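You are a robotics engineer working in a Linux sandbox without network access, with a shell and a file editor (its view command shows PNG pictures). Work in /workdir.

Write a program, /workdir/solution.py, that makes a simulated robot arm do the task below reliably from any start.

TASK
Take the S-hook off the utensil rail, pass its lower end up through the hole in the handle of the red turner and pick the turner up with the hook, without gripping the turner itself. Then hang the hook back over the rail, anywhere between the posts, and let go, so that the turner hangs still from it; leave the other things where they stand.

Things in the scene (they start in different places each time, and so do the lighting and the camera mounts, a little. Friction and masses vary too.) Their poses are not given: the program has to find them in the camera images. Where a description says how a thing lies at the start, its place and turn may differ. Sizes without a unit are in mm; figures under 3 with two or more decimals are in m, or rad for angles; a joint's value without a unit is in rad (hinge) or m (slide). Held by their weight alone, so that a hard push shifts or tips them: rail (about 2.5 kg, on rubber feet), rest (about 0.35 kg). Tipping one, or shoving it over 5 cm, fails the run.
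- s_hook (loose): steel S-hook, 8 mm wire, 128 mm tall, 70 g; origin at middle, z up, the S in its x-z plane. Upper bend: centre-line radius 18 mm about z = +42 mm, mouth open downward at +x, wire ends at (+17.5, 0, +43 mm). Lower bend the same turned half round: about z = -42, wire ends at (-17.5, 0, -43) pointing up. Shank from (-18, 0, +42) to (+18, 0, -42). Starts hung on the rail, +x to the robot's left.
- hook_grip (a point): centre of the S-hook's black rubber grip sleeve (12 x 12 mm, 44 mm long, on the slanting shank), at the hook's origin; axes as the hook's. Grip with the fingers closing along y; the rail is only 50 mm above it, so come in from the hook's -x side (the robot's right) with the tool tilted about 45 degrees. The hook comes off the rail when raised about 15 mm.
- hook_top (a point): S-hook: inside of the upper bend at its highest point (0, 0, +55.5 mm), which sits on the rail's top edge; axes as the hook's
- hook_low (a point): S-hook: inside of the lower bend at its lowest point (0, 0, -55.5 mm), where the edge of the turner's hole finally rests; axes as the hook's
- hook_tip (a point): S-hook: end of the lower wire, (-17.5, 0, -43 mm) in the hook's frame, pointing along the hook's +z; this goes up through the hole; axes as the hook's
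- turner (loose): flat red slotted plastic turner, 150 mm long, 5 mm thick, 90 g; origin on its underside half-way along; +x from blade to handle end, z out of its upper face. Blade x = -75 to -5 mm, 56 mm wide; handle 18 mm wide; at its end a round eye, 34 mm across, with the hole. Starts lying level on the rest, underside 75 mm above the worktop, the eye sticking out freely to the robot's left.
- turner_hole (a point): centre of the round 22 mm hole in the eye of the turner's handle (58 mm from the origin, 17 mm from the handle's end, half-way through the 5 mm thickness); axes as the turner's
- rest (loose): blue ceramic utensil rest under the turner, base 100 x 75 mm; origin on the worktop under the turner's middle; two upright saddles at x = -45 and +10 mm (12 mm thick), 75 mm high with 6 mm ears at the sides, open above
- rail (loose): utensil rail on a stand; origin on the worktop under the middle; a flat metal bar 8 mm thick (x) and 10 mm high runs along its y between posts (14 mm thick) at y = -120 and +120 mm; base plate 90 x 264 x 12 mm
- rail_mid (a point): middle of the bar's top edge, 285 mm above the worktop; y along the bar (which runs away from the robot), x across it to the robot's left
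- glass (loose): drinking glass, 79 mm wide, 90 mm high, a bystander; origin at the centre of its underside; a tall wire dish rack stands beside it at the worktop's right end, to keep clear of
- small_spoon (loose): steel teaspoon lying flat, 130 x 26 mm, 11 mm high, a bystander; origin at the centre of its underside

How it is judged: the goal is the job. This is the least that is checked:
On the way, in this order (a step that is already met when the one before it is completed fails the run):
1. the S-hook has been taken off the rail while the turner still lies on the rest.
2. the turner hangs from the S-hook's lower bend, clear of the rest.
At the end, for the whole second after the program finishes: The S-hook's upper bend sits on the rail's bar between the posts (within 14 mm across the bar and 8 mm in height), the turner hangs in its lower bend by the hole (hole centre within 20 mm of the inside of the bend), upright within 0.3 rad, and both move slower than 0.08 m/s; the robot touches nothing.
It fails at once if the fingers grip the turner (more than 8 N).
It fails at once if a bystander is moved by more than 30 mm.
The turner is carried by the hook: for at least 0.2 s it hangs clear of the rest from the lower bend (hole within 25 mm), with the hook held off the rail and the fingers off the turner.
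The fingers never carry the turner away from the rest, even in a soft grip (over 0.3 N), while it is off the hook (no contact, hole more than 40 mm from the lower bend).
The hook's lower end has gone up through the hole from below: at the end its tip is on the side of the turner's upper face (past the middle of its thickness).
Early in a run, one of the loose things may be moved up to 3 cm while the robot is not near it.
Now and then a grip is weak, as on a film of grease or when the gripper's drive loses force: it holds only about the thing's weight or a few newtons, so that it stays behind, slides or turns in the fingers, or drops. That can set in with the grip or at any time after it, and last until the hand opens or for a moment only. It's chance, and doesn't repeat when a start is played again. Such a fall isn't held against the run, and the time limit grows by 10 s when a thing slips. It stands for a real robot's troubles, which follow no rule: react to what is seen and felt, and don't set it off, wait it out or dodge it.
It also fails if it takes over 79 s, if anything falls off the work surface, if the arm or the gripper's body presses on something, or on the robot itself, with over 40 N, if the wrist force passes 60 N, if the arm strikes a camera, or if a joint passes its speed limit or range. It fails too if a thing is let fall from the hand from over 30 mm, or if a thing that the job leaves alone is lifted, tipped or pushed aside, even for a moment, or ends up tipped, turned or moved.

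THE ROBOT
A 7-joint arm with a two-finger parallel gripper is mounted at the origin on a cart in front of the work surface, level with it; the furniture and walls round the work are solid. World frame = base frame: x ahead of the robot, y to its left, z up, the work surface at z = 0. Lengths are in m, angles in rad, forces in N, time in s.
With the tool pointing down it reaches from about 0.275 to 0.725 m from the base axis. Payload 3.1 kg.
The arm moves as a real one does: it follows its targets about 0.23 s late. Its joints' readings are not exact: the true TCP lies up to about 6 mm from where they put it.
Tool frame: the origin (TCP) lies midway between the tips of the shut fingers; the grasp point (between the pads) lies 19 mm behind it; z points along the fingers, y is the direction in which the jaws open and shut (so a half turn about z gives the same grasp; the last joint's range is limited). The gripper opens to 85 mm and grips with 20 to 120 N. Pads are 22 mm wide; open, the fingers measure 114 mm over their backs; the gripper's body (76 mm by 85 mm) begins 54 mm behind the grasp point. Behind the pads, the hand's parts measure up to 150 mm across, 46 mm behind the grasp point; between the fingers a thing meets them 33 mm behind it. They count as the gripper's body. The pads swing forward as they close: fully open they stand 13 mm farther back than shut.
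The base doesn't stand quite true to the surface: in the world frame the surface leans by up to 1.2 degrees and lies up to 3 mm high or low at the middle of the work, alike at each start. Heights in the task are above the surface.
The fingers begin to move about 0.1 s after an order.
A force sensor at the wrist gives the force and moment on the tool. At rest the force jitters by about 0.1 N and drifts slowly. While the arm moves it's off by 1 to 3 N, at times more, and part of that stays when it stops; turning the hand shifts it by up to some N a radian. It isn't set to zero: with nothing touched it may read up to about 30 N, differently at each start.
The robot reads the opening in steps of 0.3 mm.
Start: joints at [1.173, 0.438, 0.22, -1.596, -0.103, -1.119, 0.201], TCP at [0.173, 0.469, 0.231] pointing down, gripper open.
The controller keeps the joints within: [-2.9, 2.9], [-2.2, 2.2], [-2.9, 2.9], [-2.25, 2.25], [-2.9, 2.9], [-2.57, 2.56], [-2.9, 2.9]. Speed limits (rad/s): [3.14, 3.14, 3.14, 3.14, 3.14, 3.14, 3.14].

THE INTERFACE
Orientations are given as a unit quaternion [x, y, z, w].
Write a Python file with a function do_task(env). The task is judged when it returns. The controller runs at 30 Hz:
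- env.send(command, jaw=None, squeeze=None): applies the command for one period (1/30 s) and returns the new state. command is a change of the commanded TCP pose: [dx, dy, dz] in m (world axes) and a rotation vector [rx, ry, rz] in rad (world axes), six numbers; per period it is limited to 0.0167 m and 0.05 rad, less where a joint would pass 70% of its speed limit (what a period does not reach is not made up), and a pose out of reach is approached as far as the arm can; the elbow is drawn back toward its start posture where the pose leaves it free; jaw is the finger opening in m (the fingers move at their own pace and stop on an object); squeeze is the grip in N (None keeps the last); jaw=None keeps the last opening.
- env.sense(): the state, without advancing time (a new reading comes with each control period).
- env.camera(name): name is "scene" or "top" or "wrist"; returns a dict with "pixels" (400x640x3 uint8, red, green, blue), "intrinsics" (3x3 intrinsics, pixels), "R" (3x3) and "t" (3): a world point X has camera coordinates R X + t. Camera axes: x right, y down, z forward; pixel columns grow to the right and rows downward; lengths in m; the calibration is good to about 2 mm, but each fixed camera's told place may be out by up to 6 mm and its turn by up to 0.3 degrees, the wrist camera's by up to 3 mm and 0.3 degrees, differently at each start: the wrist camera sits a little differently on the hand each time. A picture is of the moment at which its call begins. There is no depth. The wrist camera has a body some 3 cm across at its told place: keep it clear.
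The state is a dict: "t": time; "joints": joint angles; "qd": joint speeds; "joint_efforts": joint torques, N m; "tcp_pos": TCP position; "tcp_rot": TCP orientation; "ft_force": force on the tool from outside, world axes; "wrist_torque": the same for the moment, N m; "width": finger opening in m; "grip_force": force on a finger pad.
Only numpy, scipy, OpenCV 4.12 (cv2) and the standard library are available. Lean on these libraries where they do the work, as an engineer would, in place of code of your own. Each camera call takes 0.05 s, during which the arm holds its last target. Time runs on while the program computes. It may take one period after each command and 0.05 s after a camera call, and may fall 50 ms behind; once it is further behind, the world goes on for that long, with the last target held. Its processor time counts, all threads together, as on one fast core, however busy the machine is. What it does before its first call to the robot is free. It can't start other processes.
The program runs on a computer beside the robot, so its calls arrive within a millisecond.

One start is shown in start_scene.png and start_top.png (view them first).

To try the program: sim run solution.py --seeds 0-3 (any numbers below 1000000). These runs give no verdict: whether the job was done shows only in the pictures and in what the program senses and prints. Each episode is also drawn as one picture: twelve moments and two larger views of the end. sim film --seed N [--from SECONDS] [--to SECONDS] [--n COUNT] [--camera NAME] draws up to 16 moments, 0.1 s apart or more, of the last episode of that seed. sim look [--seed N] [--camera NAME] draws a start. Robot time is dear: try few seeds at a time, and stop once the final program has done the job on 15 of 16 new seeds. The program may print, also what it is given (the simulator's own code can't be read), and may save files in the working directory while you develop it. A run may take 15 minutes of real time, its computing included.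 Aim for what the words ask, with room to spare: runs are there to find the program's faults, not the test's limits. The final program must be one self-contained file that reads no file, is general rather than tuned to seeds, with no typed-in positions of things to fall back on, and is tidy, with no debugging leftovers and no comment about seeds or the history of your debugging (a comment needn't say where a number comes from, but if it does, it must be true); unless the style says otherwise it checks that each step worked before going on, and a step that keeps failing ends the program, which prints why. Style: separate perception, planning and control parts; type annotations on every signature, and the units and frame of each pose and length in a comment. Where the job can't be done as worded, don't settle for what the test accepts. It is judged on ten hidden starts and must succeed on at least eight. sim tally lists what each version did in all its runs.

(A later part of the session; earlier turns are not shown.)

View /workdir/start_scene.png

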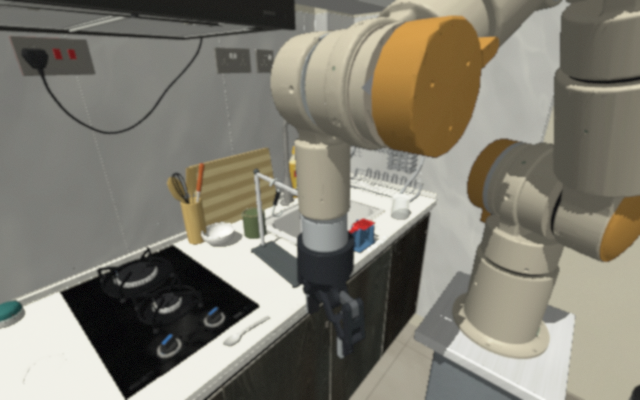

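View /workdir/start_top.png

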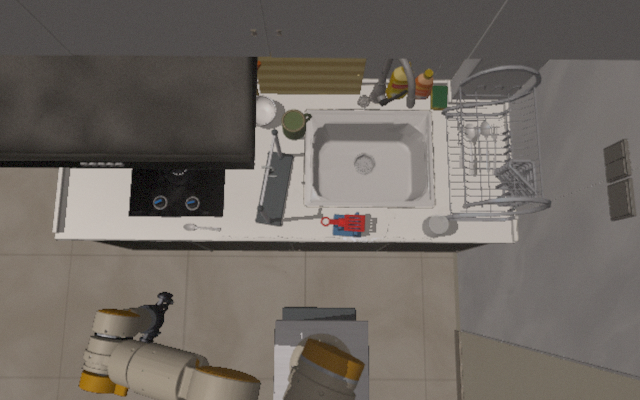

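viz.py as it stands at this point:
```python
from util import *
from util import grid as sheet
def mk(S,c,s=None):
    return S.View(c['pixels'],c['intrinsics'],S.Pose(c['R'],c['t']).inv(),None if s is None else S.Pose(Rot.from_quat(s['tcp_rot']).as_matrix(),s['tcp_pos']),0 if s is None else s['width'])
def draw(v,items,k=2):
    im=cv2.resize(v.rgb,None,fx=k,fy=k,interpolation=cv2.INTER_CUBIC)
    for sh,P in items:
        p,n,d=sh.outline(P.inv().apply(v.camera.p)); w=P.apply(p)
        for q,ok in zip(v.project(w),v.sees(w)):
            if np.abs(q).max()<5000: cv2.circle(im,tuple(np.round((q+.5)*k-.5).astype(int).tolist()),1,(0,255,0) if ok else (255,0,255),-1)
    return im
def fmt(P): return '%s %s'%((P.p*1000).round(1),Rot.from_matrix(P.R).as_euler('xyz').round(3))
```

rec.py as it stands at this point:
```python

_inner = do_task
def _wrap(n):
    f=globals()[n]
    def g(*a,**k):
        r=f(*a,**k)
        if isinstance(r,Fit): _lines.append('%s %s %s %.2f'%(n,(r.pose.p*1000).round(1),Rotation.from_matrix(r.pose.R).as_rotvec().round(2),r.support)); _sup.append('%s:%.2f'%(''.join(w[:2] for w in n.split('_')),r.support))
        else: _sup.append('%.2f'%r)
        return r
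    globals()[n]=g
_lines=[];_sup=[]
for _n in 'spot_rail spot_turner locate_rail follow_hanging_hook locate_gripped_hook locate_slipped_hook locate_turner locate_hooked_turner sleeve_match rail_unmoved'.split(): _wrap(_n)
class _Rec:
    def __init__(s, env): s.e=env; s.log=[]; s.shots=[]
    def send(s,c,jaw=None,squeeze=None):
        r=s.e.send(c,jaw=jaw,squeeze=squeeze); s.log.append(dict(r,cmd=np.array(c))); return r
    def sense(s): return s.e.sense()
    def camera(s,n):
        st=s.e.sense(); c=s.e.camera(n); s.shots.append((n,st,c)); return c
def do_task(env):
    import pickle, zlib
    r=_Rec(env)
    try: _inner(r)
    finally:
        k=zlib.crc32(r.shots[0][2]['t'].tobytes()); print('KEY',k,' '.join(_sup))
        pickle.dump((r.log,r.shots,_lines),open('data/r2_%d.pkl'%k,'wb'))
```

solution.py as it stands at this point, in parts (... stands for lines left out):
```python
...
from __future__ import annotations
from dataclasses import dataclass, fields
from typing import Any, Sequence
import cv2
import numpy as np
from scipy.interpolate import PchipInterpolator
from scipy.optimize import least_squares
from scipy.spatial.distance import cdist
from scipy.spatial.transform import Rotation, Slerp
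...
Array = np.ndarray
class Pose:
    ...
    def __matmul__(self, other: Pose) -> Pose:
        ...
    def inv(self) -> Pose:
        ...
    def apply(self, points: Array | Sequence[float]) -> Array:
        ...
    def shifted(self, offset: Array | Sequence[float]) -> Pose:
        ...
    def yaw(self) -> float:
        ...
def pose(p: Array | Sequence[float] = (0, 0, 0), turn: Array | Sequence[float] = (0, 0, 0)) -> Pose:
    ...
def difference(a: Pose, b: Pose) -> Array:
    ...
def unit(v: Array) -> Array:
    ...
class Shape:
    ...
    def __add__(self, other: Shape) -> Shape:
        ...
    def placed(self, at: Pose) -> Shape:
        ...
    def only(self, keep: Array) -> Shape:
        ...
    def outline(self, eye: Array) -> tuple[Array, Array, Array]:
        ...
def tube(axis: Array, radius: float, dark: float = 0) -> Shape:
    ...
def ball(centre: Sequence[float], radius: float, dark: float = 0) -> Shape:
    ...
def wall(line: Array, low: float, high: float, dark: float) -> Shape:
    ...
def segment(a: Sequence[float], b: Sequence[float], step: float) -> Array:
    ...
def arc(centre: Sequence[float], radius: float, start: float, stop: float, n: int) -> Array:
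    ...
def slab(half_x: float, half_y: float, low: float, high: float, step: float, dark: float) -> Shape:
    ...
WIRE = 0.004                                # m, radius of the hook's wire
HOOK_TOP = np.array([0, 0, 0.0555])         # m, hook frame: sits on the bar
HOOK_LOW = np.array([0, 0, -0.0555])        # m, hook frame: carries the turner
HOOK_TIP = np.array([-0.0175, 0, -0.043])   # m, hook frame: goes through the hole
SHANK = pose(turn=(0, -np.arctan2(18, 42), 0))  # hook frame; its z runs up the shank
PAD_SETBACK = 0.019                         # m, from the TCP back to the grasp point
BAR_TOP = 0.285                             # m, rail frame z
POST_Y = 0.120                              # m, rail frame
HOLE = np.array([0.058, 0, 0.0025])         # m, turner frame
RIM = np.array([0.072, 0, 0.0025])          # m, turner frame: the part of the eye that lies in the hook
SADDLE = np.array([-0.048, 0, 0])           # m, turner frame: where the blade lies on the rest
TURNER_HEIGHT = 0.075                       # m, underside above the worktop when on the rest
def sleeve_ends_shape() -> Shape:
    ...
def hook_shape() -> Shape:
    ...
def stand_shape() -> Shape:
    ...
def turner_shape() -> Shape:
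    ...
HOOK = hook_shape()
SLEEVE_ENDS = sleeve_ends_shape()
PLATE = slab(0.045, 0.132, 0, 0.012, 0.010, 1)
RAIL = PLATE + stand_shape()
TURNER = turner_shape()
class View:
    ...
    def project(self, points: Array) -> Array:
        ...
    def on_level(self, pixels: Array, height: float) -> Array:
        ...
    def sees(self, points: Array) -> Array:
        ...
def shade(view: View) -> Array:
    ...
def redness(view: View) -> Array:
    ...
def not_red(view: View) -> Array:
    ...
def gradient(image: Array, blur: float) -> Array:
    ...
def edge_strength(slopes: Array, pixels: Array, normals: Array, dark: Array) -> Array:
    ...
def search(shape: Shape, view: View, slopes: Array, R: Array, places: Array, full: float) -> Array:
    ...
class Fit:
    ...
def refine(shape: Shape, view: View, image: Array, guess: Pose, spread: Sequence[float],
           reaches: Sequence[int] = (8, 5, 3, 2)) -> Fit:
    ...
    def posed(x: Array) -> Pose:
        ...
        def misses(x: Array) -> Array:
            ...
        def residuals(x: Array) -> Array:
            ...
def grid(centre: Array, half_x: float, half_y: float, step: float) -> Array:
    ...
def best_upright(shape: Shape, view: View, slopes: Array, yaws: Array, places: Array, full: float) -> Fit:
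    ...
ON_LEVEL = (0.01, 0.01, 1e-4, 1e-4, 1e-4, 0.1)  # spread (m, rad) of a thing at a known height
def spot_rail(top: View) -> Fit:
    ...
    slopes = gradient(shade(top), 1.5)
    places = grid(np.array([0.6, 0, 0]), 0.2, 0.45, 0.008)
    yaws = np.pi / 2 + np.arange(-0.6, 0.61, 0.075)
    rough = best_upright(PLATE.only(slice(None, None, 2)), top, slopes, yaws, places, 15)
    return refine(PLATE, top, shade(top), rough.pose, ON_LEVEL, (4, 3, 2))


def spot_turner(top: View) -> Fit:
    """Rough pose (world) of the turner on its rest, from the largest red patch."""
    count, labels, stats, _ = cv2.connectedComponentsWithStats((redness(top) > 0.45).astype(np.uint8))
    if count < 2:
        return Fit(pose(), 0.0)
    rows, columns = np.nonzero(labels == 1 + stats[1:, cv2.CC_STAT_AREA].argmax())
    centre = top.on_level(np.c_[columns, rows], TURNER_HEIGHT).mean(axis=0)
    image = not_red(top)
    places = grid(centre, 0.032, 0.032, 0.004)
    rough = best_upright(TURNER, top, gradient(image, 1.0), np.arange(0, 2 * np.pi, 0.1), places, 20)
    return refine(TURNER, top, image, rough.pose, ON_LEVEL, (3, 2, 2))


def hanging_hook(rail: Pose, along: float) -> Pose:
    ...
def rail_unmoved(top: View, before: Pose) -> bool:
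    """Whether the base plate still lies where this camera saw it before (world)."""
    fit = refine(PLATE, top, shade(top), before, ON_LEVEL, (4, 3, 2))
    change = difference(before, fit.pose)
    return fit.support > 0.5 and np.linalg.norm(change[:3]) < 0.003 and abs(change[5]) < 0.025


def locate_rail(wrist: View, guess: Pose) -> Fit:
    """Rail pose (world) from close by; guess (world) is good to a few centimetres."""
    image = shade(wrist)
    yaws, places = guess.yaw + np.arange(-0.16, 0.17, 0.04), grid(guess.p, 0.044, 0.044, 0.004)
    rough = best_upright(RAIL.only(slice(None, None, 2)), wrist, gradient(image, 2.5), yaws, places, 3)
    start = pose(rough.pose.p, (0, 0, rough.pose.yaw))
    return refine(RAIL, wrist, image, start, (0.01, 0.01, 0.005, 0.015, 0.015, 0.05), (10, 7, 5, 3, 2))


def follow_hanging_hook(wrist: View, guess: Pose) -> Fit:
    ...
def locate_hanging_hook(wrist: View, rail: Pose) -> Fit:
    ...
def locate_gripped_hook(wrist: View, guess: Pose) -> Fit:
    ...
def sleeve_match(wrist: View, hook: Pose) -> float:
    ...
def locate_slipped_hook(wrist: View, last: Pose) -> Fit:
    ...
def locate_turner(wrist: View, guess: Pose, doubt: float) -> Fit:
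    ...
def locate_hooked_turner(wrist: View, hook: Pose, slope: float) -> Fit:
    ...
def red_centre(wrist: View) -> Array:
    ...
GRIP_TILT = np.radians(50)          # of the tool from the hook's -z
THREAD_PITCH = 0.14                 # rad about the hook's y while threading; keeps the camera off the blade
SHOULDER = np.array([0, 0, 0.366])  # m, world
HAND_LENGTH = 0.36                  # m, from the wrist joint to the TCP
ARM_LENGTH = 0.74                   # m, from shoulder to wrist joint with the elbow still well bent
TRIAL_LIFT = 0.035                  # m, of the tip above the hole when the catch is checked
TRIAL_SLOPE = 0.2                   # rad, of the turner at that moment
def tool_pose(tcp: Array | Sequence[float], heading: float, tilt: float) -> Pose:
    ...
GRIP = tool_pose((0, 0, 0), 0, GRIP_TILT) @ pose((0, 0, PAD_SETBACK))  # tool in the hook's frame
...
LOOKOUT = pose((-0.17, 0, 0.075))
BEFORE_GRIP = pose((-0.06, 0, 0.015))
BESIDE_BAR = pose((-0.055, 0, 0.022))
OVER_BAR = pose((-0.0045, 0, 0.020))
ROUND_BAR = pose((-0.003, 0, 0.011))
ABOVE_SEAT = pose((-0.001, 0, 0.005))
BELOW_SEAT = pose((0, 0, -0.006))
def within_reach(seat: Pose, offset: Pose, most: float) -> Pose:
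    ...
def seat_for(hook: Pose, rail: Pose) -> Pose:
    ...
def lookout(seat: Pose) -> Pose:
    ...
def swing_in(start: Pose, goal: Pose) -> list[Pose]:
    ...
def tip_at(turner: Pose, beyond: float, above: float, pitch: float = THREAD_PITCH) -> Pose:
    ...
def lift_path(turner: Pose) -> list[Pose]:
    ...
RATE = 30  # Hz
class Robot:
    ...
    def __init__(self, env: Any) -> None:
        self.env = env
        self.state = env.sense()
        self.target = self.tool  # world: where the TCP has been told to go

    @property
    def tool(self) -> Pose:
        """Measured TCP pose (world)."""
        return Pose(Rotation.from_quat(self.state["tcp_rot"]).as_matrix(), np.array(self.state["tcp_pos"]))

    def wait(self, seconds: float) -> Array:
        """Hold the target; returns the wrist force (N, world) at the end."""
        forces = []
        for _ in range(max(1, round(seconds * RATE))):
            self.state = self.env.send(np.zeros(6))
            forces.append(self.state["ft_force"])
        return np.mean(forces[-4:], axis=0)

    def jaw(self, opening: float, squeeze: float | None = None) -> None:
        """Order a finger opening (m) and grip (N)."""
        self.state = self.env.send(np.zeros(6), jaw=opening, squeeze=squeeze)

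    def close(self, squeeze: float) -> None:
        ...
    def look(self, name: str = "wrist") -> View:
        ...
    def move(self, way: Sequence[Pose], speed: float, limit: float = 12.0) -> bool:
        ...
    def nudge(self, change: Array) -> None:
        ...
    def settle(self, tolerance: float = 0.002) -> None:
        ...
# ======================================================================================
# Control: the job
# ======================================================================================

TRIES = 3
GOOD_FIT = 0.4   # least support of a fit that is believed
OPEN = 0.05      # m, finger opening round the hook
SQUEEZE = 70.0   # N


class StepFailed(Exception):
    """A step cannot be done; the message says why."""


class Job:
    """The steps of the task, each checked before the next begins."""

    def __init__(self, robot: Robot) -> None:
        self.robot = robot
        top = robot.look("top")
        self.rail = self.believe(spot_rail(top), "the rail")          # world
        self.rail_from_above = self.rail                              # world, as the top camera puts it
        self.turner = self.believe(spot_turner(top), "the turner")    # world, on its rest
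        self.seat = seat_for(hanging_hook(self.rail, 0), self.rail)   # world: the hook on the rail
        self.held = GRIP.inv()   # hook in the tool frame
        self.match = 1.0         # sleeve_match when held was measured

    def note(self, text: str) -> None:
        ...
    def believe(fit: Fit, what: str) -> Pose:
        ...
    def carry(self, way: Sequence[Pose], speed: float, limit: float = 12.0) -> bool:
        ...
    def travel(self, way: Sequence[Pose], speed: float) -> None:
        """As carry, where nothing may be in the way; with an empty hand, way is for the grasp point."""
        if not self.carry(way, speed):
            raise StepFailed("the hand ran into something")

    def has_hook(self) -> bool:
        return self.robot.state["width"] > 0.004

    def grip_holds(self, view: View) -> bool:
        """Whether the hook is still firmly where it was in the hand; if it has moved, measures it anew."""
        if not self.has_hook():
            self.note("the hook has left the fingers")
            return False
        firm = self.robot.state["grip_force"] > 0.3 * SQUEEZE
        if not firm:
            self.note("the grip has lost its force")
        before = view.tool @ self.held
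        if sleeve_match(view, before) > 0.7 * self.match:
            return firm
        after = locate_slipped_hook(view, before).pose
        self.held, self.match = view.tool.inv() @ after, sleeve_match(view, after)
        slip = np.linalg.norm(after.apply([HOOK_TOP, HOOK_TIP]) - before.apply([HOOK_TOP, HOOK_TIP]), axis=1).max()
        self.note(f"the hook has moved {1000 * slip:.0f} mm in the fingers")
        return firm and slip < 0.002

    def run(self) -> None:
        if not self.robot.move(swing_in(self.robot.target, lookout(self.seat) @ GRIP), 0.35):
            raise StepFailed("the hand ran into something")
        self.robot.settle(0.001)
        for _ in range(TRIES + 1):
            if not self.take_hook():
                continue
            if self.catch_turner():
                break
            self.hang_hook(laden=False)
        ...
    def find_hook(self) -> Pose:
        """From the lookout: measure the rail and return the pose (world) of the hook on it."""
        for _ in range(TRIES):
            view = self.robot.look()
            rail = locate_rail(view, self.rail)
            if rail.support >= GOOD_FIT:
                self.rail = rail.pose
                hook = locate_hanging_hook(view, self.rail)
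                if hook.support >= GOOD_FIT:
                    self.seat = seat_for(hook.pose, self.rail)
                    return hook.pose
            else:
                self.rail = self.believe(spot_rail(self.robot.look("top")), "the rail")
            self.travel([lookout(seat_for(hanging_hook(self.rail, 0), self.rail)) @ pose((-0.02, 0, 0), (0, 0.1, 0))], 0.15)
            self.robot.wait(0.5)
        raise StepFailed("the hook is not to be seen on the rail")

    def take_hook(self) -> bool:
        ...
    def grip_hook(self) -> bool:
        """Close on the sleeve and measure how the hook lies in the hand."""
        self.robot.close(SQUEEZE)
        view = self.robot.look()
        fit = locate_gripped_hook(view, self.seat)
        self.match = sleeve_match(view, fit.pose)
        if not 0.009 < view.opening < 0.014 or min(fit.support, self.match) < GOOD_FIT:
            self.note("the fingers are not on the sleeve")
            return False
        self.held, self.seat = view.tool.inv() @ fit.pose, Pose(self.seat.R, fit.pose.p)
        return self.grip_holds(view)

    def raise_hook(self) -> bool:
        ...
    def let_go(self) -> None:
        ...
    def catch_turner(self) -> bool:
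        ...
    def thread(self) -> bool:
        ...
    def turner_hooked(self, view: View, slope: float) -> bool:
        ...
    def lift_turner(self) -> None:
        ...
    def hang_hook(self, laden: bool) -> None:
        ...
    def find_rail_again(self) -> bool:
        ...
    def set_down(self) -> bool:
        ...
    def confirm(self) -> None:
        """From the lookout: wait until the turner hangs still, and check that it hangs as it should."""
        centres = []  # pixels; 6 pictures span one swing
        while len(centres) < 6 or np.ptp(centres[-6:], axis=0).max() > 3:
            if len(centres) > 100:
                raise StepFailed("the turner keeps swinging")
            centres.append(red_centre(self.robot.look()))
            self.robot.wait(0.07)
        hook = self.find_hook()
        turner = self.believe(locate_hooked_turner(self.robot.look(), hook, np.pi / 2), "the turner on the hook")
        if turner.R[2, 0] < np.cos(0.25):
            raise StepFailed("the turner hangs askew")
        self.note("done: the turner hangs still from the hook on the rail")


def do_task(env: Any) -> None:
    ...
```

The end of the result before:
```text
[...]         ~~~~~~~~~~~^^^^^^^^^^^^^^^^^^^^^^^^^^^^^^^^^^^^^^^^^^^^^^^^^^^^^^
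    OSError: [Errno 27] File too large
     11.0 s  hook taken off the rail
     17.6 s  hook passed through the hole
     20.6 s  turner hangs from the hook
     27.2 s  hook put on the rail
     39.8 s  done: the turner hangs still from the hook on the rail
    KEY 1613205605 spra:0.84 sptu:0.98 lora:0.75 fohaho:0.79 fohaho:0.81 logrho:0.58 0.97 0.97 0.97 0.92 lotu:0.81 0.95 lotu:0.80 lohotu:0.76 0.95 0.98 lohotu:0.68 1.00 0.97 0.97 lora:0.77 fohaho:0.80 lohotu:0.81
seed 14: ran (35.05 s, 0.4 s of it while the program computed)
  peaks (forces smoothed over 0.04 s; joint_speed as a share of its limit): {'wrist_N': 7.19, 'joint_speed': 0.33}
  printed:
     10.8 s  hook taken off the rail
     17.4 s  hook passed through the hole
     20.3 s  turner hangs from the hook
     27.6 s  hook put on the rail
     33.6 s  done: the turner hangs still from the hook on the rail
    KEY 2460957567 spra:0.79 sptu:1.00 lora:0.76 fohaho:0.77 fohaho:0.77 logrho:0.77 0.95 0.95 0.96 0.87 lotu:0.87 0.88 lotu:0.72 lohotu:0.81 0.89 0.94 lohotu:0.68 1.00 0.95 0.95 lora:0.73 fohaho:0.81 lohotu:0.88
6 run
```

```bash
cd /workdir; rm data/r2_1613205605.pkl; python3 - <<'E'
from viz import *
import solution as S
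log,sh,li=pickle.load(open('data/r2_2488042128.pkl','rb'))
print([(round(s['t'],2),round(s['width']*1000,1),round(s['grip_force'],1)) for s in log if 12<s['t']<14.2][::2]); print(li[5:9])
ims=[c['pixels'][:,200:400] for n,s,c in sh if n=='wrist' and 8<s['t']<20]
log,sh,li=pickle.load(open('data/r2_1192465052.pkl','rb'))
for n,s,c in sh:
    if n=='wrist' and 20<s['t']<31: print(round(s['t'],2),S.red_centre(mk(S,c,s)).round(1))
for s in [s for s in log if 25.5<s['t']<28.3][::2]: print(round(s['t'],2),(s['tcp_pos']*1000).round(1),(s['cmd'][:3]*1000).round(1),s['ft_force'].round(1),round(s['width']*1000,1))
grid(ims,7,s=1.4)
E
sim film --seed 9 --from 25.5 --to 28.5 --n 16 --camera wrist
```

View /workdir/v.png

```text
[(12.02, 10.7, 68.1), (12.08, 10.7, 68.1), (12.15, 10.7, 68.1), (12.22, 10.7, 68.1), (12.28, 10.7, 68.1), (12.35, 10.7, 68.1), (12.54, 11.9, 7.0), (12.61, 10.7, 68.1), (12.68, 10.7, 68.1), (12.74, 10.7, 68.1), (12.81, 10.7, 68.1), (12.88, 10.7, 68.1), (12.94, 10.7, 68.1), (13.01, 10.7, 68.1), (13.07, 10.7, 68.1), (13.14, 10.7, 68.1), (13.21, 10.7, 68.1), (13.28, 10.7, 68.1), (13.34, 10.7, 68.1), (13.41, 10.7, 68.1), (13.47, 10.7, 68.1), (13.54, 10.7, 68.1), (13.61, 10.7, 68.1), (13.68, 10.7, 68.1), (13.74, 10.7, 68.1), (13.81, 10.7, 68.1), (13.88, 10.7, 68.1), (13.94, 10.7, 68.1), (14.01, 10.7, 68.1)]
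['locate_gripped_hook [559.5 238.  233.2] [0.  0.  1.4] 0.69', 'locate_turner [ 476.  -155.6   72. ] [ 0.   -0.    1.36] 0.61', 'locate_slipped_hook [499.1 -48.6 100.1] [-0.1   0.12  1.36] 0.64', 'locate_turner [ 475.8 -156.7   73.7] [ 0.   -0.01  1.37] 0.70']
20.32 [304.5  51.7]
23.45 [297.3  68.7]
27.33 [301.8  71.5]
29.82 [303.7  99.5]
29.93 [307.9  98.8]
30.05 [309.5  98.1]
30.17 [307.6  96.2]
30.28 [303.8  96.2]
30.4 [301.   97.3]
30.52 [300.1  99.2]
30.63 [302.   99.9]
30.75 [305.2  98.9]
30.87 [307.3  96.8]
30.98 [306.7  96.3]
25.53 [650.4 196.  240.9] [-0.   0.2 -0.8] [-13.4  -5.3 -12.8] 10.7
25.6 [650.7 196.2 240. ] [-0.   0.2 -0.7] [-13.7  -5.7 -11.9] 10.7
25.67 [650.1 196.7 237.5] [-0.   0.2 -0.7] [-13.3  -5.1 -12.6] 10.7
25.73 [649.5 197.2 234.9] [-0.   0.2 -0.5] [-13.1  -5.7 -12.8] 10.7
25.8 [649.2 197.7 232.8] [-0.   0.1 -0.4] [-13.8  -5.5 -13.1] 10.7
25.87 [649.  198.2 231.2] [-0.   0.1 -0.2] [-13.8  -5.5 -12.9] 10.7
25.93 [648.9 198.7 230. ] [0. 0. 0.] [-13.4  -5.2 -13. ] 10.7
26.0 [648.8 199.  229.1] [0. 0. 0.] [-13.5  -5.  -12.6] 10.7
26.07 [648.8 199.1 228.5] [-0.   0.  -0.1] [-13.7  -5.3 -12.8] 10.7
26.13 [648.8 199.2 228.3] [-0.   0.  -0.1] [-13.5  -5.3 -13. ] 10.7
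26.2 [648.8 199.2 228. ] [-0.   0.  -0.2] [-13.6  -5.1 -12.5] 10.7
26.27 [648.8 199.3 227.8] [-0.   0.  -0.2] [-13.5  -5.3 -12.6] 10.7
26.33 [648.7 199.3 227.5] [-0.   0.  -0.3] [-13.3  -5.3 -12.5] 10.7
26.4 [648.8 199.4 227.2] [-0.   0.  -0.3] [-13.4  -5.1 -12.6] 10.7
26.47 [648.8 199.4 226.8] [-0.   0.  -0.3] [-13.2  -4.8 -12.4] 10.7
26.53 [648.9 199.4 226.3] [-0.   0.  -0.4] [-13.4  -5.5 -12.6] 10.7
26.6 [649.  199.4 225.8] [-0.   0.  -0.4] [-13.2  -5.3 -12.9] 10.7
26.67 [648.8 199.5 225. ] [-0.   0.  -0.4] [-13.8  -5.5 -12.8] 10.7
26.73 [648.6 199.6 224.2] [-0.   0.  -0.4] [-13.7  -5.4 -12.9] 10.7
26.8 [648.6 199.7 223.5] [-0.   0.  -0.4] [-13.8  -5.3 -12.5] 10.7
26.87 [648.6 199.8 222.8] [-0.   0.  -0.4] [-13.5  -5.1 -12.6] 10.7
26.93 [648.7 200.  222.2] [-0.   0.  -0.4] [-13.8  -4.7 -11.1] 10.7
27.0 [648.7 200.4 221.9] [-0.   0.  -0.3] [-14.4  -5.6  -7.2] 10.7
27.07 [648.9 200.6 221.8] [0. 0. 0.] [-14.9  -6.4  -3.1] 10.7
27.13 [648.9 200.7 221.8] [0. 0. 0.] [-14.9  -6.5  -2.8] 10.7
27.2 [648.9 200.9 221.8] [0. 0. 0.] [-14.1  -6.7  -3.6] 10.7
27.27 [648.9 201.  221.8] [0. 0. 0.] [-14.3  -7.1  -3.9] 10.7
27.33 [648.8 201.1 221.8] [0. 0. 0.] [-14.2  -7.2  -3.9] 10.7
27.45 [648.8 201.1 221.8] [0. 0. 0.] [-13.9  -7.3  -4. ] 10.7
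27.52 [648.6 201.  221.4] [0. 0. 0.] [-13.4  -6.2 -10.7] 14.3
27.58 [648.2 201.3 220.9] [0. 0. 0.] [-13.9  -5.3 -10.9] 24.1
27.65 [648.5 201.2 221.2] [0. 0. 0.] [-13.4  -5.3 -10. ] 34.2
27.72 [648.2 201.2 220.9] [0. 0. 0.] [-13.5  -5.2 -10.7] 44.0
27.78 [648.3 201.2 220.9] [0. 0. 0.] [-13.7  -5.2 -10.7] 49.9
27.85 [648.3 201.1 220.9] [0. 0. 0.] [-13.3  -5.1 -10.7] 49.9
27.92 [648.2 201.1 220.6] [0. 0. 0.] [-13.6  -5.3 -10.7] 49.9
27.98 [648.4 201.2 221. ] [0. 0. 0.] [-13.6  -5.4 -10.4] 49.9
28.05 [648.8 201.1 221.2] [0. 0. 0.] [-13.4  -4.9 -10.9] 49.9
28.12 [649.1 201.  221.4] [ 0.2 -0.9  0.2] [-13.9  -5.3 -10.8] 49.9
28.18 [649.3 200.9 221.5] [ 0.3 -2.   0.4] [-14.1  -5.2 -10.7] 49.9
28.25 [649.7 200.7 221.8] [ 0.5 -2.9  0.6] [-13.4  -4.9 -11. ] 49.9
picture: /workdir/pics/part_1_9.png
```

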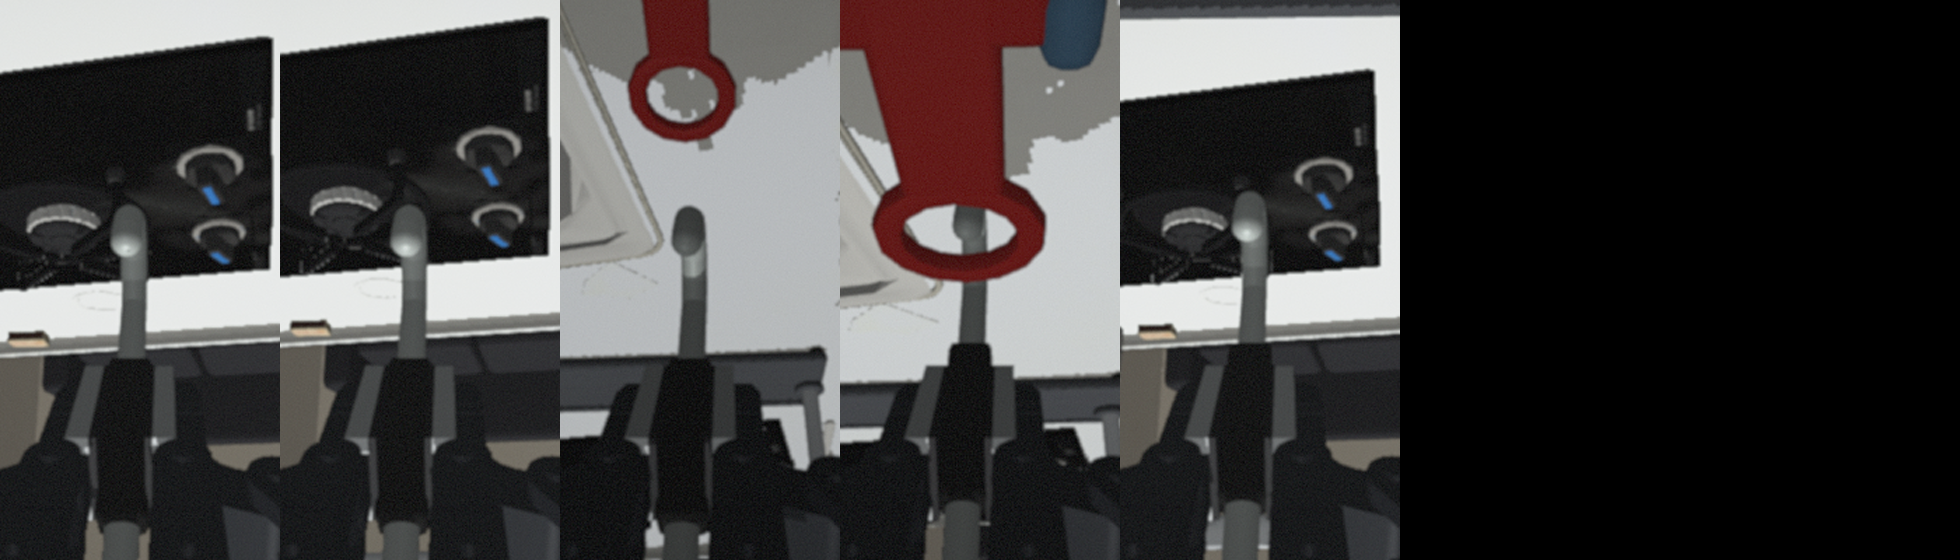

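```bash
cd /workdir; python3 - <<'E'
s=open('p2.py').read()
def rep(a,b):
    global s
    assert s.count(a)==1,a
    s=s.replace(a,b)
s=s.replace("self.state = self.env.send(","self.send(")
rep('''    def wait(self''','''    def send(self, change: Array, jaw: float | None = None, squeeze: float | None = None) -> None:
        """One control period: change of the TCP target (m and rad, world), opening (m), grip (N)."""
        self.state = self.env.send(change, jaw=jaw, squeeze=squeeze)
        self.least_grip = min(self.least_grip, self.state["grip_force"])

    def wait(self''')
rep('''told to go
''','''told to go
        self.least_grip = 0.0    # N, lowest pad force since this was last reset
''')
a=s.index("    def grip_holds"); b=s.index("    def run")
s=s[:a]+'''    def grip_holds(self, view: View) -> bool:
        """Whether the grip is fit to go on with; if the hook has moved in the hand, measures it anew.

        A small slip is put up with if a dip in the grip force explains it and the force is back.
        """
        if not self.has_hook():
            self.note("the hook has left the fingers")
            return False
        firm, dipped = self.robot.state["grip_force"] > FIRM, self.robot.least_grip < FIRM
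        self.robot.least_grip = SQUEEZE
        if not firm:
            self.note("the grip has lost its force")
        before = view.tool @ self.held
        if sleeve_match(view, before) > 0.7 * self.match:
            return firm
        after = locate_slipped_hook(view, before).pose
        self.held, self.match = view.tool.inv() @ after, sleeve_match(view, after)
        slip = np.linalg.norm(after.apply([HOOK_TOP, HOOK_TIP]) - before.apply([HOOK_TOP, HOOK_TIP]), axis=1).max()
        self.note(f"the hook has moved {1000 * slip:.0f} mm in the fingers")
        return firm and self.match > GOOD_FIT and slip < (0.006 if dipped else 0.002)

'''+s[b:]
rep('''        self.robot.close(SQUEEZE)
''','''        self.robot.close(SQUEEZE)
        self.robot.least_grip = SQUEEZE
''')
rep('''SQUEEZE = 70.0   # N
''','''SQUEEZE = 70.0   # N
FIRM = 25.0      # N, a pad force under this is a weak grip
LAST_WAIT = 76.0  # s, latest time to wait for the turner to hang still
''')
rep("if len(centres) > 100:","if self.robot.state[\"t\"] > LAST_WAIT and len(centres) >= 6:")
open('p2.py','w').write(s)
s=open('rec.py').read()
s=s.replace("r.shots,_lines","r.shots[:45],_lines")
open('rec.py','w').write(s)
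E
cat p1.py p2.py > solution.py; cat solution.py rec.py > dbg.py
cat > inj.py <<'E'

# test-only fault injection
_F={'weak':False,'slide':0,'done':set()}
_s0=_Rec.send
def _send(s,c,jaw=None,squeeze=None):
    if jaw is not None and jaw>0.02: _F['weak']=False
    if _F['slide']>0:
        _F['slide']-=1; jaw=_F['gap'] if _F['slide']>0 else 0.0
    r=_s0(s,c,jaw,squeeze)
    return dict(r,grip_force=3.) if _F['weak'] else r
_Rec.send=_send
_Rec.sense=lambda s: dict(s.e.sense(),grip_force=3.) if _F['weak'] else s.e.sense()
def _before(name,fn,nth=1):
    f=getattr(Job,name); cnt=[0]
    def g(self,*a,**k):
        cnt[0]+=1
        if cnt[0]==nth: print('   INJECT before',name); fn(self)
        return f(self,*a,**k)
    setattr(Job,name,g)
def _weak(j): _F['weak']=True
def _slide(n,gap): return lambda j: _F.update(slide=n+1,gap=gap)
def _miss(j): j.turner=j.turner.shifted((0.014,0,0))
E
(cat dbg.py inj.py; echo "_before('raise_hook',_slide(24,0.0135)); _before('thread',_weak)") > injA.py
(cat dbg.py inj.py; echo "_before('thread',_miss); _before('hang_hook',_slide(2,0.0122))") > injB.py
sim run injA.py --seeds 15 | grep -v drawn & sim run injB.py --seeds 16 | grep -v drawn; wait
python3 - <<'E'
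import pickle,glob
for f in glob.glob('data/r2_*'):
    li=pickle.load(open(f,'rb'))[2]
    print([[l.split(']')[0].split('[')[1] for l in li if l.startswith(k)][0] for k in ('spot_rail','locate_rail','spot_turner','locate_turner')])
E
```

```text
seed 16: ran (44.48 s, 0.35 s of it while the program computed)
  peaks (forces smoothed over 0.04 s; joint_speed as a share of its limit): {'wrist_N': 21.61, 'joint_speed': 0.68}
  printed:
     10.8 s  hook taken off the rail
       INJECT before thread
     17.8 s  backing out of the hole
     26.6 s  hook passed through the hole
     29.6 s  turner hangs from the hook
       INJECT before hang_hook
     33.4 s  the hook has moved 7 mm in the fingers
     36.9 s  hook put on the rail
    Stopped: the hook is not to be seen on the rail
    KEY 3082539038 spra:0.79 sptu:0.95 lora:0.74 fohaho:0.82 fohaho:0.78 logrho:0.75 0.93 0.93 0.93 0.80 lotu:0.73 0.82 lotu:0.82 lohotu:0.07 0.83 0.80 lotu:0.85 0.89 lotu:0.73 lohotu:0.75 0.90 0.94 lohotu:0.65 1.00 0.01 loslho:0.70 0.90 0.89 lora:0.79 fohaho:0.35 lora:0.68 fohaho:0.20 lora:0.71 fohaho:0.23
1 run
seed 15: ran (64.92 s, 0.55 s of it while the program computed)
  peaks (forces smoothed over 0.04 s; joint_speed as a share of its limit): {'wrist_N': 22.39, 'joint_speed': 0.31}
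  printed:
       INJECT before raise_hook
      9.7 s  the hook has moved 16 mm in the fingers
      9.7 s  putting the hook down for a fresh grip
     11.8 s  the hook is not where it was seen
     20.0 s  hook taken off the rail
       INJECT before thread
     26.3 s  the grip has lost its force
     26.3 s  backing out of the hole
     31.7 s  the grip has lost its force
     35.5 s  the grip has lost its force
     35.5 s  hook put on the rail
     43.7 s  hook taken off the rail
     50.2 s  hook passed through the hole
     53.2 s  turner hangs from the hook
     60.1 s  hook put on the rail
     63.5 s  done: the turner hangs still from the hook on the rail
    KEY 1825297879 spra:0.89 sptu:0.95 lora:0.84 fohaho:0.78 fohaho:0.80 logrho:0.73 0.95 0.95 0.04 loslho:0.76 0.93 fohaho:0.36 lora:0.80 fohaho:0.75 fohaho:0.74 logrho:0.58 0.93 0.93 0.94 0.84 lotu:0.72 0.84 lotu:0.79 lohotu:0.75 0.88 1.00 0.95 0.94 lora:0.82 fohaho:0.77 fohaho:0.77 logrho:0.69 0.95 0.95 0.95 0.85 lotu:0.70 0.86 lotu:0.79 lohotu:0.72 0.90 0.95 lohotu:0.74 1.00 0.96 0.95 lora:0.80 fohaho:0.77 lohotu:0.89
1 run
['645.4 217.1  -0. ', '650.4 219.3   3.4', ' 468.5 -238.9   75. ', ' 473.1 -234.5   72.8']
['593.7 202.   -0. ', '594.1 199.4   1.2', ' 469.8 -161.8   75. ', ' 469.  -160.1   71.3']
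['643.3 250.7  -0. ', '643.  245.3   2.1', '478.5 -67.6  75. ', '477.6 -68.3  71.1']
['588.3 230.6  -0. ', '592.5 222.7   2.6', ' 475.8 -115.3   75. ', ' 479.5 -120.5   73.4']
['655.8 186.6   0. ', '649.4 180.5   0.8', ' 485.  -151.7   75. ', ' 479.  -157.    72.7']
['603.1 224.6   0. ', '609.  211.3   4.1', ' 467.8 -151.9   75. ', ' 472.2 -159.7   74.1']
['655.7 249.6  -0. ', '660.  239.    2.8', ' 480.5 -132.5   75. ', ' 483.5 -141.4   75.4']
['603.4 176.3  -0. ', '613.8 175.9   3.5', '464.3 -60.1  75. ', '474.7 -55.9  72. ']
['618.8 240.8  -0. ', '622.5 237.3   4.1', ' 476.2 -236.6   75. ', ' 480.9 -234.8   70.2']
['573.9 152.8  -0. ', '575.2 146.3  -1.4', ' 474.5 -135.7   75. ', ' 476.9 -137.1   68.3']
['589.2 242.5  -0. ', '588.8 229.2   2.8', ' 475.  -148.1   75. ', ' 476.  -155.6   72. ']
```

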